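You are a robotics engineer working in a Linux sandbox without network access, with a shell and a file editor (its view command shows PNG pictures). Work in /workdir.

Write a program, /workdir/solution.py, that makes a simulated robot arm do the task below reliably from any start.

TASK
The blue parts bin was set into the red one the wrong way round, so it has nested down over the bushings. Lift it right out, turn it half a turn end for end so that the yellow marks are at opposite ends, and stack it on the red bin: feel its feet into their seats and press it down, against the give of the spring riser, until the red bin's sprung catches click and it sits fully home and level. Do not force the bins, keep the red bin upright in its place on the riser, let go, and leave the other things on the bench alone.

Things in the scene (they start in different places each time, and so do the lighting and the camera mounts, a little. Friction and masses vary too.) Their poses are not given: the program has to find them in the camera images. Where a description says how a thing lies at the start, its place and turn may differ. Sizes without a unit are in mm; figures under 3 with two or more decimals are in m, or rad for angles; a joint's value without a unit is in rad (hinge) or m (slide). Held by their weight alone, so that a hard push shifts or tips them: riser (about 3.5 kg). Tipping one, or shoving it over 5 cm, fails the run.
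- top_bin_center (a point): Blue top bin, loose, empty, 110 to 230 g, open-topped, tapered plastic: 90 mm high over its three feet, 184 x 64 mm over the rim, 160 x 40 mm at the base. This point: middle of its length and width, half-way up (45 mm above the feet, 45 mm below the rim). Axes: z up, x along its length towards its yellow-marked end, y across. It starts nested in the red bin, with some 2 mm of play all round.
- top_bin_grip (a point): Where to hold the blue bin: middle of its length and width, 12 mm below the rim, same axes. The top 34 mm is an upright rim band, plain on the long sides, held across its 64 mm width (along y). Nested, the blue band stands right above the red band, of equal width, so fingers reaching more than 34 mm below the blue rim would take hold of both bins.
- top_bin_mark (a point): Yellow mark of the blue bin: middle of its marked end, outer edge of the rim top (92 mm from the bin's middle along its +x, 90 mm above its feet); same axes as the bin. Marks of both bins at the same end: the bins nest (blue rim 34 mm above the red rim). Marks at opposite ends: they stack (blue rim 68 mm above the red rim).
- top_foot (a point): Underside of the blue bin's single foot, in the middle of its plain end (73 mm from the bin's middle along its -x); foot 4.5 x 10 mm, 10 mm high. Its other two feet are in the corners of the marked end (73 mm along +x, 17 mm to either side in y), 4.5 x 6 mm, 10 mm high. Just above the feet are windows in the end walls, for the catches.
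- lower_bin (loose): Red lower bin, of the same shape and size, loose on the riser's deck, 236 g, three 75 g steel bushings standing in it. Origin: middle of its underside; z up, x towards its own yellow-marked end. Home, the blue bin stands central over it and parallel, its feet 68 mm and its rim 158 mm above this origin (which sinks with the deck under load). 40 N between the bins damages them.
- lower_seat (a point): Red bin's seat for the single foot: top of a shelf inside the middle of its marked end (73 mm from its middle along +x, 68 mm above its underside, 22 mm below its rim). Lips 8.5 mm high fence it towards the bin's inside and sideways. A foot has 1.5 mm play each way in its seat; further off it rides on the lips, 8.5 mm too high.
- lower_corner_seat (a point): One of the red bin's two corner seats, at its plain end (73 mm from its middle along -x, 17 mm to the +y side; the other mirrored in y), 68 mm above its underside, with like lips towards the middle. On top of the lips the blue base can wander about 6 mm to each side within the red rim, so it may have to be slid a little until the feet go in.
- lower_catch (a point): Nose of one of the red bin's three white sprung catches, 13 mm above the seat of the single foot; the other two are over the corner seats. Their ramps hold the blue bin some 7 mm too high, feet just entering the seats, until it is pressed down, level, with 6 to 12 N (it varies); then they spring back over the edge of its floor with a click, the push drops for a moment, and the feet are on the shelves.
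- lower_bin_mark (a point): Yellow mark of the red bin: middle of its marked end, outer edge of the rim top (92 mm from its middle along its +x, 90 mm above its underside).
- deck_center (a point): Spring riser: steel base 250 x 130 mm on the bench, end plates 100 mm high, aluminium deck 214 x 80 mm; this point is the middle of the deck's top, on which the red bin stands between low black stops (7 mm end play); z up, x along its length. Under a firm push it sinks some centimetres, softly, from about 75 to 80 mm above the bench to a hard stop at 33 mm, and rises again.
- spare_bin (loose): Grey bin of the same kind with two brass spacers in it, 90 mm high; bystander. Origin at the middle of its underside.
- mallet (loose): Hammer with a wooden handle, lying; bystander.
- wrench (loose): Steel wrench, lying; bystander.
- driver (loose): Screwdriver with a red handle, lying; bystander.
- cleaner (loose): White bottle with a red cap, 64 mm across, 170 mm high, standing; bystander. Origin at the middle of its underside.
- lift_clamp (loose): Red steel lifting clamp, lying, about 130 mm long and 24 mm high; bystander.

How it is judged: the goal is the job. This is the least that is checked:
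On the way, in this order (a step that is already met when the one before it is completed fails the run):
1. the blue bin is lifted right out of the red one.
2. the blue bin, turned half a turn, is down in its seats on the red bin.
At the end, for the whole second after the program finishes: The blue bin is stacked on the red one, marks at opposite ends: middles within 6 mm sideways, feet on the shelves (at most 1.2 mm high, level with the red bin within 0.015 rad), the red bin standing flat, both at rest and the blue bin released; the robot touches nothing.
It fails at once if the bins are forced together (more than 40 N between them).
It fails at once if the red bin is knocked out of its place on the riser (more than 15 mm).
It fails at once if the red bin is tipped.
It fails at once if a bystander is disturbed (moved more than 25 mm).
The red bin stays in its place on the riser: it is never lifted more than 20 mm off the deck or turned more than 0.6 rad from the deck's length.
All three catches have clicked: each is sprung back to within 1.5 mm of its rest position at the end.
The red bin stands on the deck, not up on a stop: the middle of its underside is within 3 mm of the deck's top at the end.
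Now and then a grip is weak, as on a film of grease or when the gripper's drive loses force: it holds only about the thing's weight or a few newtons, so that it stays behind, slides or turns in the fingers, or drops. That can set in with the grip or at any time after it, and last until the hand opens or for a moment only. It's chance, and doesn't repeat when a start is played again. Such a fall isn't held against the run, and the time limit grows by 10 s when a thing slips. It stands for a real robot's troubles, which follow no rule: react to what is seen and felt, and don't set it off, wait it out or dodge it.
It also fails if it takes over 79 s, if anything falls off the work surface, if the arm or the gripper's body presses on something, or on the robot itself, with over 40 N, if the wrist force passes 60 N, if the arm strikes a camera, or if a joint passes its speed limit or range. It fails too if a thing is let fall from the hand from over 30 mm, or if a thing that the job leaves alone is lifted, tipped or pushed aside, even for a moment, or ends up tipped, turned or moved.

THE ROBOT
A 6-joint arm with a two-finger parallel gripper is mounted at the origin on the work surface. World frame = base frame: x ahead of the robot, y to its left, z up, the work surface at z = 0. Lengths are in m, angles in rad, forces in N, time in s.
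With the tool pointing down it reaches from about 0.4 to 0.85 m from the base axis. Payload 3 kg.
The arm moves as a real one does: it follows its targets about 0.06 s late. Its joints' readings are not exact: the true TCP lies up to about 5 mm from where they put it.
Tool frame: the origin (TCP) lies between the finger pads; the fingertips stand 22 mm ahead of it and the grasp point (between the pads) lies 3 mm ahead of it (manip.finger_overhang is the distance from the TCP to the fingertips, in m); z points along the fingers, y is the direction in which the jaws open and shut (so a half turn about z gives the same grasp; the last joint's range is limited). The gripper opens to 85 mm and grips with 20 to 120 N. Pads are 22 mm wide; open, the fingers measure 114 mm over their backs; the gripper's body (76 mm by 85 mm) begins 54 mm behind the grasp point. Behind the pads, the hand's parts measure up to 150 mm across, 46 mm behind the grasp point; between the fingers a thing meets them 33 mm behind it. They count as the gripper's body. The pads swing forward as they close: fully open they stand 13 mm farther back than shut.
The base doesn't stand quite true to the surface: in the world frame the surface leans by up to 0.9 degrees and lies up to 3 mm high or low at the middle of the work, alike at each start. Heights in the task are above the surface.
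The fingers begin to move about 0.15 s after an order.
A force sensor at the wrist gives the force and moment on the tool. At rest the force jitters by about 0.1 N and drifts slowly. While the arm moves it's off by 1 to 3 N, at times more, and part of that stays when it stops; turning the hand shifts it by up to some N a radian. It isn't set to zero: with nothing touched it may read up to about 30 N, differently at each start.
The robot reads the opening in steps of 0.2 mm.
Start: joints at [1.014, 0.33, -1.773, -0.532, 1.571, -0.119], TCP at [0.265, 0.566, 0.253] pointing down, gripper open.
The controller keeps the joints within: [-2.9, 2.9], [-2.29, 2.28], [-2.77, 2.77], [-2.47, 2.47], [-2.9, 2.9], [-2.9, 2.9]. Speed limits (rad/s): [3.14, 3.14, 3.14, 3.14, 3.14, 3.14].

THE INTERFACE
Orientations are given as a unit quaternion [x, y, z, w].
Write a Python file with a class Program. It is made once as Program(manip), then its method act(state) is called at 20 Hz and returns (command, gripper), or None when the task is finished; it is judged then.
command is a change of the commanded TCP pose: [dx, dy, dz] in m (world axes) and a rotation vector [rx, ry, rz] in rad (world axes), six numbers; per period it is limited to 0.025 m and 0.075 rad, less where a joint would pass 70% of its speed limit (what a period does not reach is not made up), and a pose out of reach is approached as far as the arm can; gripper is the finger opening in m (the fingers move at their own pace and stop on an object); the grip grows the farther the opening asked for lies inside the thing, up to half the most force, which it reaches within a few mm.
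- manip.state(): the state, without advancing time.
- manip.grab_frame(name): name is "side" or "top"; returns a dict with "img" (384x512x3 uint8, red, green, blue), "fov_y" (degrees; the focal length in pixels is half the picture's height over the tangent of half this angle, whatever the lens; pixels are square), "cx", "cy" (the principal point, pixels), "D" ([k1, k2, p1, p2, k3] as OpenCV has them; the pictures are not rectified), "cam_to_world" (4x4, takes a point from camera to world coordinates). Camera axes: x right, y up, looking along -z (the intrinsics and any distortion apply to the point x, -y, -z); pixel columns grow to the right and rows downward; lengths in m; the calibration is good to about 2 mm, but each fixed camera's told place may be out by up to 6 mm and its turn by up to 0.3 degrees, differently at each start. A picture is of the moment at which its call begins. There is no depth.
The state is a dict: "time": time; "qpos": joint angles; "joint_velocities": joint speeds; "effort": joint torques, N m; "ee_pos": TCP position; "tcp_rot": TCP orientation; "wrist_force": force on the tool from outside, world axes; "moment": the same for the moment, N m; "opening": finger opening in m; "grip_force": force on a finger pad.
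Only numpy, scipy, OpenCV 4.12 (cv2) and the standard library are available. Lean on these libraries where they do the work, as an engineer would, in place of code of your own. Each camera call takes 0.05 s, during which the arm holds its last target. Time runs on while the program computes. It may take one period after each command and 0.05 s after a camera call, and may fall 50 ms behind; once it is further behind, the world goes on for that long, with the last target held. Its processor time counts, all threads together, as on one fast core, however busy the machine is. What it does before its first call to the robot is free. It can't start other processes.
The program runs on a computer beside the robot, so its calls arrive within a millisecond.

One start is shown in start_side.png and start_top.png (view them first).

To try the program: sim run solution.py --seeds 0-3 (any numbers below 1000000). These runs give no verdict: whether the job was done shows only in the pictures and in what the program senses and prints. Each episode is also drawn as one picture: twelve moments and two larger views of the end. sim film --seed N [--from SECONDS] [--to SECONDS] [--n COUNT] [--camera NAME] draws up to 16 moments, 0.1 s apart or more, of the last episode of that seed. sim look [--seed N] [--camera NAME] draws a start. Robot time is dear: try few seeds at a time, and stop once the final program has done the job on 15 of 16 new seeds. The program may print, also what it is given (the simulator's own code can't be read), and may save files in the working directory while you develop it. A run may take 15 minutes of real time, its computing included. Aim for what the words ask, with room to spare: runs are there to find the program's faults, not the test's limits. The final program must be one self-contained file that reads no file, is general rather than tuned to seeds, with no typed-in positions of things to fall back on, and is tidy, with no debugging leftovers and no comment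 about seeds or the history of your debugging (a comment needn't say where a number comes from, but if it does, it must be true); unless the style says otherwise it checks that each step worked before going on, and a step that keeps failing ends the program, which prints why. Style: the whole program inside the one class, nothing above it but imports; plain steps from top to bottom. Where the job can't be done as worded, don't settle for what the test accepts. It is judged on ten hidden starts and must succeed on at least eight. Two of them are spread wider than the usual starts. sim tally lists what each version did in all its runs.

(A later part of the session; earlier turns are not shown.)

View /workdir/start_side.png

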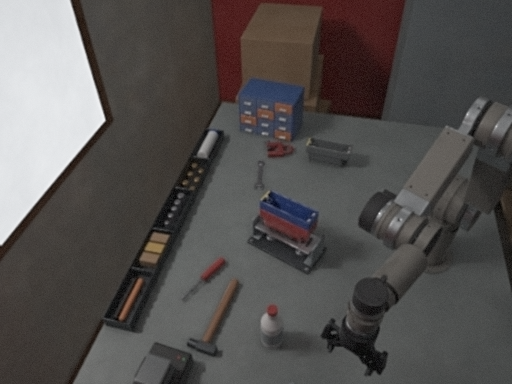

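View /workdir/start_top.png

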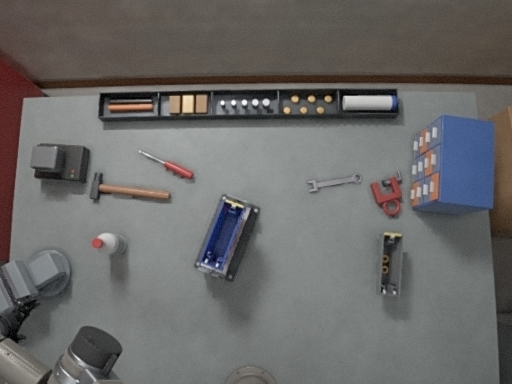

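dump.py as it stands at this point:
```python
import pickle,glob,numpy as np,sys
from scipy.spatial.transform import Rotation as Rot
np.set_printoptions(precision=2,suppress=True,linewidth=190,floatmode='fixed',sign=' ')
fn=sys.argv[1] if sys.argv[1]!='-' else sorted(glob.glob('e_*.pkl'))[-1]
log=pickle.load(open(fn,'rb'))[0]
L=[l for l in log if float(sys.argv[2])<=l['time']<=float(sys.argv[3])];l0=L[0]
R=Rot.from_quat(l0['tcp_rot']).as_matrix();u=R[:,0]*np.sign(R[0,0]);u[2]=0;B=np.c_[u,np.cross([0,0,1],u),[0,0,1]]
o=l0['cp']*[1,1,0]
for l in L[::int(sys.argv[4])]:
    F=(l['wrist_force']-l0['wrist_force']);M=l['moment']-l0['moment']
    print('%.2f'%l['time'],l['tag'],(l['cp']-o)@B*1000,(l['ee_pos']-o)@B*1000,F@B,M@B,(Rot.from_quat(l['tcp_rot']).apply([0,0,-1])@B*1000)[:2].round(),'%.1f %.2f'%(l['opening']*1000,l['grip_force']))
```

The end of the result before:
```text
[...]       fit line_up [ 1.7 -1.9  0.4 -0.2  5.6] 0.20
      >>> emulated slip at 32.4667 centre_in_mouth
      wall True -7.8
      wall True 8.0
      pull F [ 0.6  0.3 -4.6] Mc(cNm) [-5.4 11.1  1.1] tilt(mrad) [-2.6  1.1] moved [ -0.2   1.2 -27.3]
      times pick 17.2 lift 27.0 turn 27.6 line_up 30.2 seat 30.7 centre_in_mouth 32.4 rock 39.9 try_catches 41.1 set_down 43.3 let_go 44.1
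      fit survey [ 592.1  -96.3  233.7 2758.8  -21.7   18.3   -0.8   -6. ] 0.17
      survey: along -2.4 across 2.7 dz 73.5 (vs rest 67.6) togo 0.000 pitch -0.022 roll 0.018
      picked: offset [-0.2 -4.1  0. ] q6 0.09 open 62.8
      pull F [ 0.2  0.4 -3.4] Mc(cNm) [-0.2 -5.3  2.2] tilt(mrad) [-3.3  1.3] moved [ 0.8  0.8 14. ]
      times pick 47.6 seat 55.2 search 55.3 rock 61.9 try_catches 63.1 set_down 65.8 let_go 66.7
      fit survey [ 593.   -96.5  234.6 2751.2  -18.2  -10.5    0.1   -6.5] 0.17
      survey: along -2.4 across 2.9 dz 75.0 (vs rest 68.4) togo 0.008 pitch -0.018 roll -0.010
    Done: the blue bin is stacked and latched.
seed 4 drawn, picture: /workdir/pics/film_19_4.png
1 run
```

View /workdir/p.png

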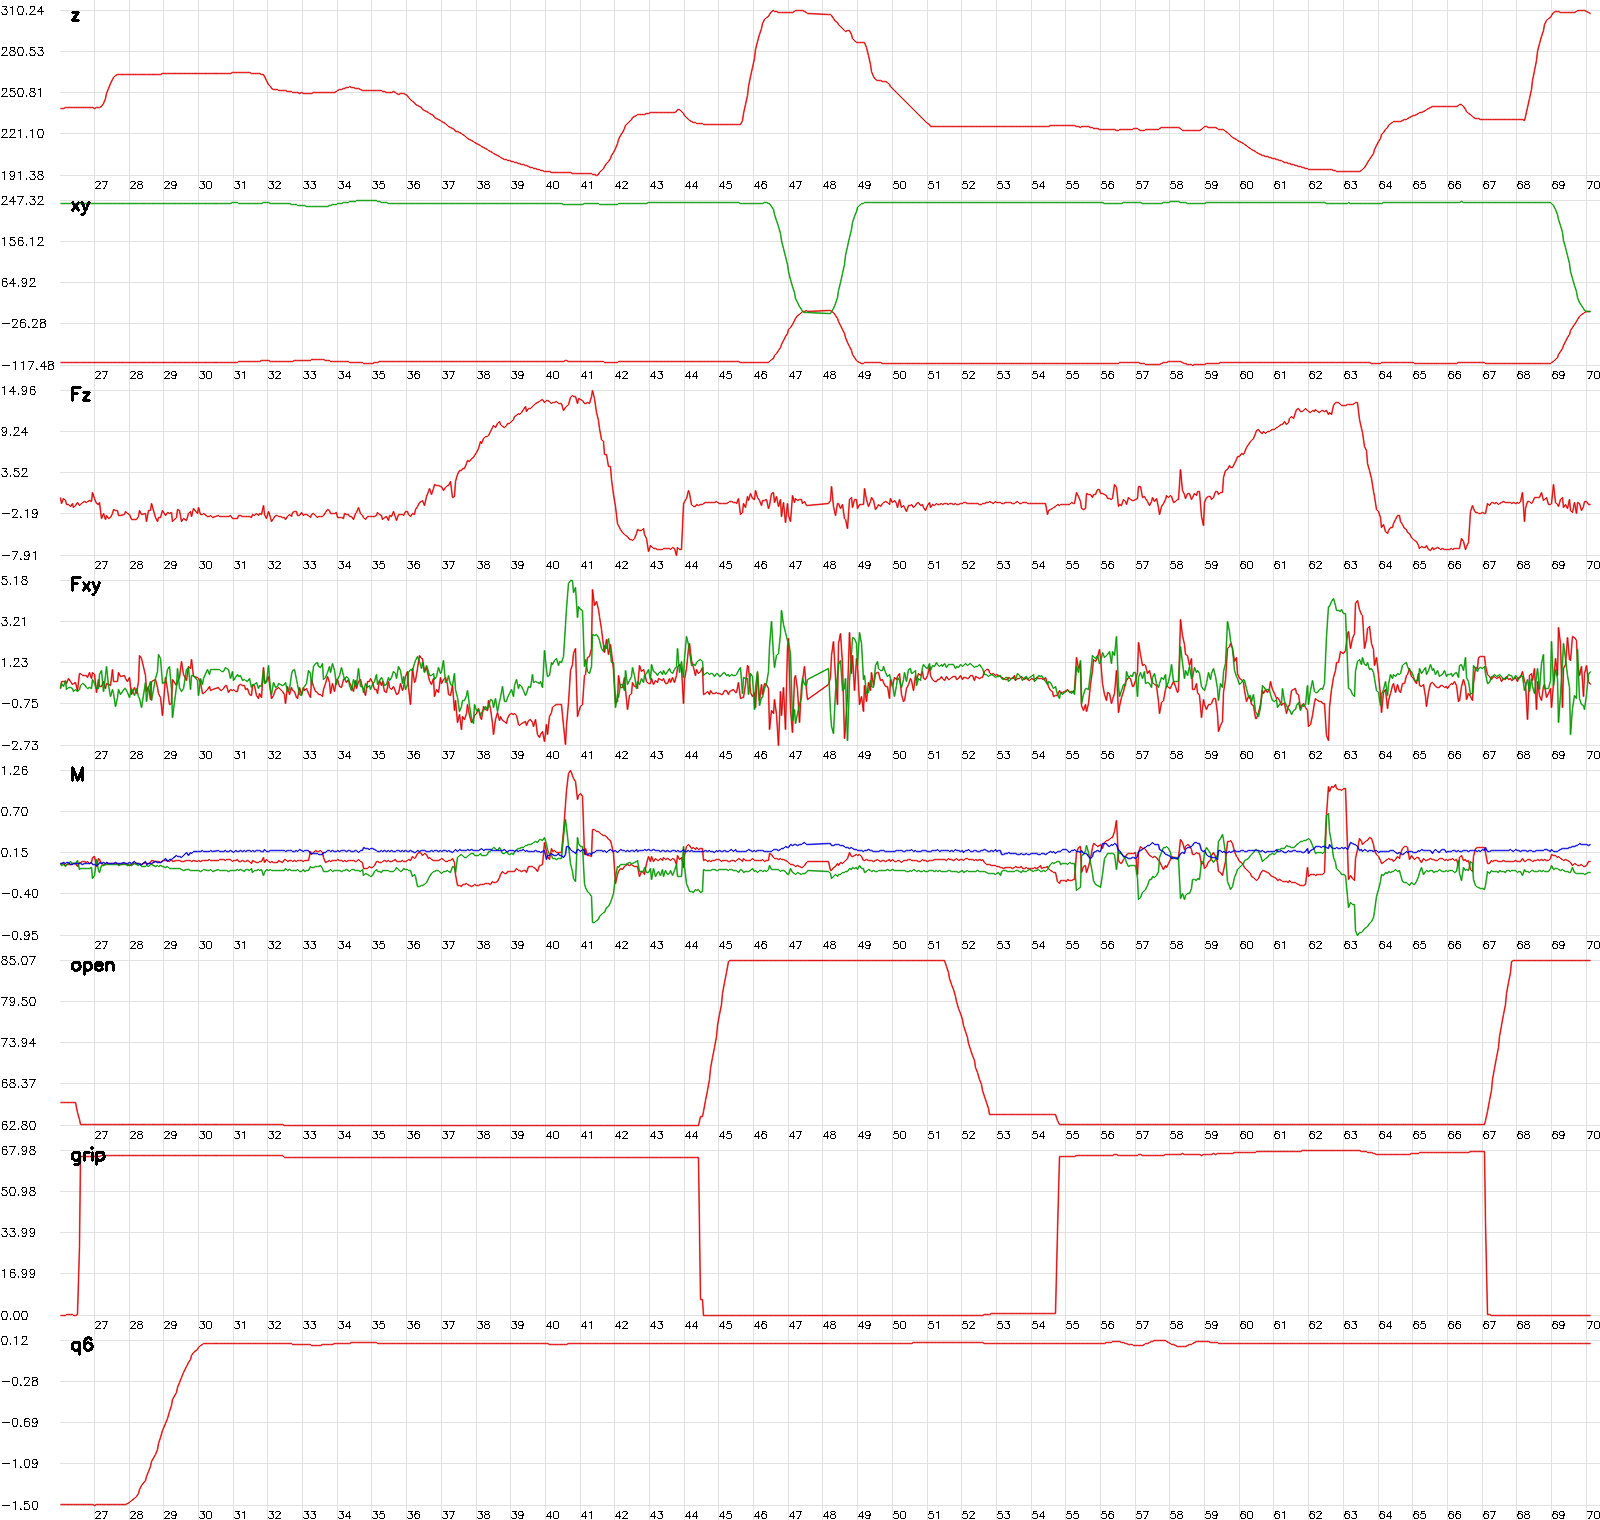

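```bash
cd /workdir; f=$(ls e_*.pkl | tail -2 | head -1); python3 dump.py $f 14.0 19.5 2; sim film --seed 3 --from 14 --to 20 --n 16 --camera side; cat > zf.py <<'E'
import cv2,glob,os,numpy as np,sys
f=max(glob.glob('pics/part*'),key=os.path.getmtime);im=cv2.imread(f)
h,w=im.shape[0]//4,im.shape[1]//4
T=[cv2.resize(im[r*h+int(h*.33):r*h+int(h*.7),c*w+int(w*.4):c*w+int(w*.68)],(400,400),interpolation=cv2.INTER_CUBIC) for r in range(4) for c in range(4)]
cv2.imwrite('c.png',np.vstack([np.hstack(T[i:i+4]) for i in range(0,16,4)]))
E
python3 zf.py
```

View /workdir/c.png

```text
14.00 turn [   0.00    0.00  265.00] [  0.06  -0.04 265.84] [ 0.00  0.00  0.00] [ 0.00  0.00  0.00] [ 0.00  0.00] 62.8 65.00
14.10 turn [   0.00    0.00  265.00] [  0.06  -0.04 265.85] [-0.43  0.27 -0.55] [ 0.03  0.01 -0.02] [ 0.00  0.00] 62.8 65.00
14.25 turn [   0.00    0.00  265.00] [  0.06  -0.04 265.86] [ 0.70 -0.61  0.54] [ 0.04 -0.07 -0.02] [ 0.00  0.00] 62.8 65.00
14.35 turn [   0.00    0.00  265.00] [  0.06  -0.03 265.85] [ 0.50 -1.29  0.67] [ 0.03 -0.00 -0.01] [ 0.00  0.00] 62.8 65.00
14.45 set_down [   0.00    0.00  265.00] [  0.07  -0.03 265.86] [ 0.14 -0.58  0.73] [ 0.02  0.00 -0.01] [ 0.00  0.00] 62.8 65.00
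14.65 set_down [   0.00    0.00  265.00] [  0.06  -0.03 265.86] [-0.21 -0.76  0.96] [ 0.00  0.00 -0.02] [ 0.00  0.00] 62.8 65.00
14.75 set_down [   0.00    0.00  265.00] [  0.06  -0.03 265.85] [ 0.04 -0.43  0.82] [ 0.02  0.00 -0.01] [ 0.00  0.00] 62.8 65.00
14.85 set_down [   0.00    0.00  263.21] [   0.11    0.01  265.86] [-0.86 -0.75  1.18] [ 0.01  0.02 -0.02] [ 0.00  0.00] 62.8 65.00
14.95 set_down [   0.00    0.00  261.42] [   0.50    0.34  265.86] [ 0.03 -0.37  0.93] [ 0.02  0.00 -0.01] [ 0.00  0.00] 62.8 65.00
15.05 set_down [   0.00    0.00  259.63] [  1.04  -0.38 266.79] [-1.12 -0.65  1.71] [ 0.03 -0.00 -0.01] [-2.00  4.00] 62.8 65.00
15.15 set_down [   0.00    0.00  257.84] [  1.39  -0.91 265.14] [ 0.58 -1.16  2.29] [-0.02 -0.00 -0.01] [-3.00  5.00] 62.8 65.00
15.25 set_down [   0.00    0.00  257.84] [  1.17  -0.60 261.95] [-0.39 -1.64  3.44] [-0.25  0.04  0.01] [-2.00  4.00] 62.8 65.00
15.35 set_down [   0.00    0.00  257.84] [  0.84  -0.08 260.14] [ 0.25 -0.89  1.25] [ 0.01  0.00 -0.02] [-0.00  1.00] 62.8 65.00
15.45 set_down [   0.00    0.00  257.84] [   0.59    0.30  259.07] [-0.30 -0.96  1.26] [ 0.02  0.01 -0.02] [ 1.00 -0.00] 62.8 65.00
15.55 set_down [   0.00    0.00  257.84] [   0.49    0.45  258.61] [ 0.16 -1.35  0.75] [ 0.02 -0.01 -0.01] [ 1.00 -1.00] 65.2 0.00
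15.65 set_down [   0.00    0.00  257.84] [   0.63    0.27  258.74] [ 0.47 -1.21  1.41] [ 0.03 -0.01 -0.02] [ 1.00 -0.00] 65.2 0.00
15.75 set_down [   0.00    0.00  257.84] [   0.59    0.32  258.60] [ 0.23 -1.33  1.24] [ 0.00 -0.01 -0.02] [ 1.00 -0.00] 67.5 0.00
15.85 set_down [   0.00    0.00  257.84] [   0.57    0.36  258.52] [ 0.21 -1.26  1.26] [ 0.01 -0.01 -0.02] [ 1.00 -0.00] 70.4 0.00
15.95 set_down [   0.00    0.00  257.84] [   0.56    0.38  258.47] [ 0.24 -1.35  1.34] [ 0.03  0.00 -0.01] [ 1.00 -1.00] 72.0 0.00
16.05 set_down [   0.00    0.00  256.60] [   0.55    0.39  258.44] [ 0.18 -1.41  1.19] [ 0.02  0.00 -0.02] [ 1.00 -1.00] 72.0 0.00
16.30 set_down [   0.00    0.00  254.11] [   0.57    0.36  257.32] [-0.05 -1.33  2.15] [ 0.02  0.00 -0.01] [ 1.00 -0.00] 72.0 0.00
16.40 set_down [   0.00    0.00  251.62] [   0.54    0.41  254.70] [-0.83 -0.85  1.35] [ 0.01  0.00 -0.02] [ 1.00 -1.00] 72.0 0.00
16.50 set_down [   0.00    0.00  249.14] [   0.53    0.42  252.15] [-0.46 -0.81  1.23] [ 0.02  0.01 -0.01] [ 1.00 -1.00] 72.0 0.00
16.60 set_down [   0.00    0.00  246.65] [   0.66    0.21  250.03] [-0.28 -0.76  3.98] [-0.17  0.09 -0.03] [ 0.00  0.00] 72.0 1.48
16.70 set_down [   0.00    0.00  246.65] [   0.68    0.17  247.85] [-0.90 -1.60  4.84] [-0.22  0.08 -0.02] [ 0.00  0.00] 72.0 1.77
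16.80 set_down [   0.00    0.00  246.65] [   0.59    0.32  247.28] [ 0.01 -1.34  2.77] [-0.14 -0.02 -0.00] [ 1.00 -0.00] 72.0 1.01
16.90 set_down [   0.00    0.00  246.65] [   0.59    0.31  247.29] [-0.46 -1.42  3.37] [-0.20  0.06 -0.03] [ 1.00 -0.00] 69.1 1.22
17.00 set_down [   0.00    0.00  246.65] [   0.58    0.31  247.29] [-0.96 -1.35  3.94] [-0.21  0.15 -0.04] [ 1.00 -0.00] 66.2 1.41
17.10 set_down [   0.00    0.00  246.65] [   0.57    0.30  247.29] [-1.09 -1.34  4.26] [-0.19  0.21 -0.04] [ 1.00 -0.00] 63.4 1.58
17.20 set_down [   0.00    0.00  246.65] [   0.56    0.29  247.29] [-1.07 -1.40  4.69] [-0.20  0.25 -0.05] [ 1.00 -0.00] 60.5 1.74
17.30 set_down [   0.00    0.00  246.65] [   0.56    0.29  247.30] [-1.31 -1.53  4.94] [-0.20  0.26 -0.06] [ 1.00 -0.00] 57.6 1.90
17.40 set_down [   0.00    0.00  246.65] [   0.56    0.29  247.30] [-1.70 -1.01  5.05] [-0.17  0.32 -0.05] [ 1.00 -0.00] 56.1 1.97
17.50 set_down [   0.00    0.00  246.65] [   0.56    0.29  247.30] [-1.62 -1.10  5.24] [-0.17  0.34 -0.07] [ 1.00 -0.00] 55.9 1.98
17.60 set_down [   0.00    0.00  246.65] [   0.56    0.29  247.30] [-1.52 -1.15  5.26] [-0.17  0.34 -0.06] [ 1.00 -0.00] 55.9 1.97
17.70 set_down [   0.00    0.00  246.65] [   0.56    0.29  247.29] [-1.52 -1.16  5.16] [-0.15  0.33 -0.05] [ 1.00 -0.00] 55.9 1.97
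17.80 set_down [   0.00    0.00  248.65] [   0.56    0.29  247.30] [-1.62 -1.05  5.30] [-0.17  0.33 -0.07] [ 1.00 -0.00] 55.9 1.97
17.90 set_down [   0.00    0.00  250.65] [   0.54    0.31  247.27] [-1.64 -1.41  6.14] [-0.23  0.29 -0.06] [ 1.00 -0.00] 55.9 2.20
18.00 set_down [   0.00    0.00  252.65] [ -0.24   1.54 245.64] [ 1.52 -2.57  7.94] [-0.40 -0.19  0.04] [ 5.00 -6.00] 55.9 3.21
18.10 set_down [   0.00    0.00  254.65] [ -0.65   2.15 246.31] [-0.18 -0.61  2.72] [-0.10 -0.09  0.00] [ 6.00 -9.00] 55.9 0.88
18.20 set_down [   0.00    0.00  256.65] [ -0.43   1.82 249.87] [-0.37 -2.14  1.00] [ 0.03 -0.00 -0.00] [ 6.00 -8.00] 55.9 0.00
18.30 set_down [   0.00    0.00  258.65] [ -0.03   1.22 253.98] [ 1.08 -0.90  1.67] [ 0.01 -0.01 -0.01] [ 4.00 -5.00] 55.9 0.00
18.40 set_down [   0.00    0.00  260.65] [   0.20    0.87  257.36] [-0.30 -0.91  1.09] [ 0.01 -0.02 -0.00] [ 2.00 -3.00] 55.9 0.00
18.50 set_down [   0.00    0.00  262.65] [   0.34    0.67  260.17] [ 0.44 -1.68  1.23] [ 0.01  0.01 -0.01] [ 2.00 -2.00] 55.9 0.00
18.60 let_go [   0.00    0.00  262.65] [   0.43    0.54  262.52] [ 0.49 -1.01  1.22] [ 0.03 -0.00 -0.02] [ 1.00 -1.00] 55.9 0.00
18.70 let_go [   0.00    0.00  262.65] [   0.47    0.47  262.99] [ 0.23 -0.78  0.76] [ 0.02  0.01 -0.02] [ 1.00 -1.00] 55.9 0.00
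18.80 let_go [   0.00    0.00  262.65] [   0.46    0.48  262.97] [ 0.19 -0.85  0.87] [ 0.02 -0.01 -0.02] [ 1.00 -1.00] 58.8 0.00
18.90 let_go [   0.00    0.00  262.65] [   0.46    0.49  262.96] [ 0.19 -1.02  0.95] [ 0.01 -0.01 -0.02] [ 1.00 -1.00] 61.7 0.00
19.00 let_go [   0.00    0.00  262.65] [   0.45    0.49  262.96] [ 0.31 -1.04  0.83] [ 0.03  0.00 -0.02] [ 1.00 -1.00] 64.6 0.00
19.10 let_go [   0.00    0.00  262.65] [   0.11    0.19  262.96] [ 0.19 -0.96  0.76] [ 0.02  0.00 -0.02] [ 1.00 -1.00] 67.5 0.00
19.20 let_go [   0.00    0.00  262.65] [ -0.07   0.03 262.96] [ 0.22 -1.09  0.72] [ 0.04  0.00 -0.02] [ 1.00 -1.00] 70.4 0.00
19.30 let_go [   0.00    0.00  262.65] [ -0.11  -0.00 262.96] [ 0.18 -0.87  1.00] [ 0.02  0.00 -0.02] [ 1.00 -1.00] 73.3 0.00
19.40 let_go [   0.00    0.00  262.65] [ -0.12  -0.01 262.96] [ 0.05 -1.01  0.89] [ 0.03  0.01 -0.00] [ 1.00 -1.00] 76.2 0.00
19.50 let_go [   0.00    0.00  262.65] [ -0.13  -0.01 262.96] [-0.07 -0.95  1.03] [ 0.03 -0.01 -0.01] [ 1.00 -1.00] 79.1 0.00
picture: /workdir/pics/part_2_3.png
```

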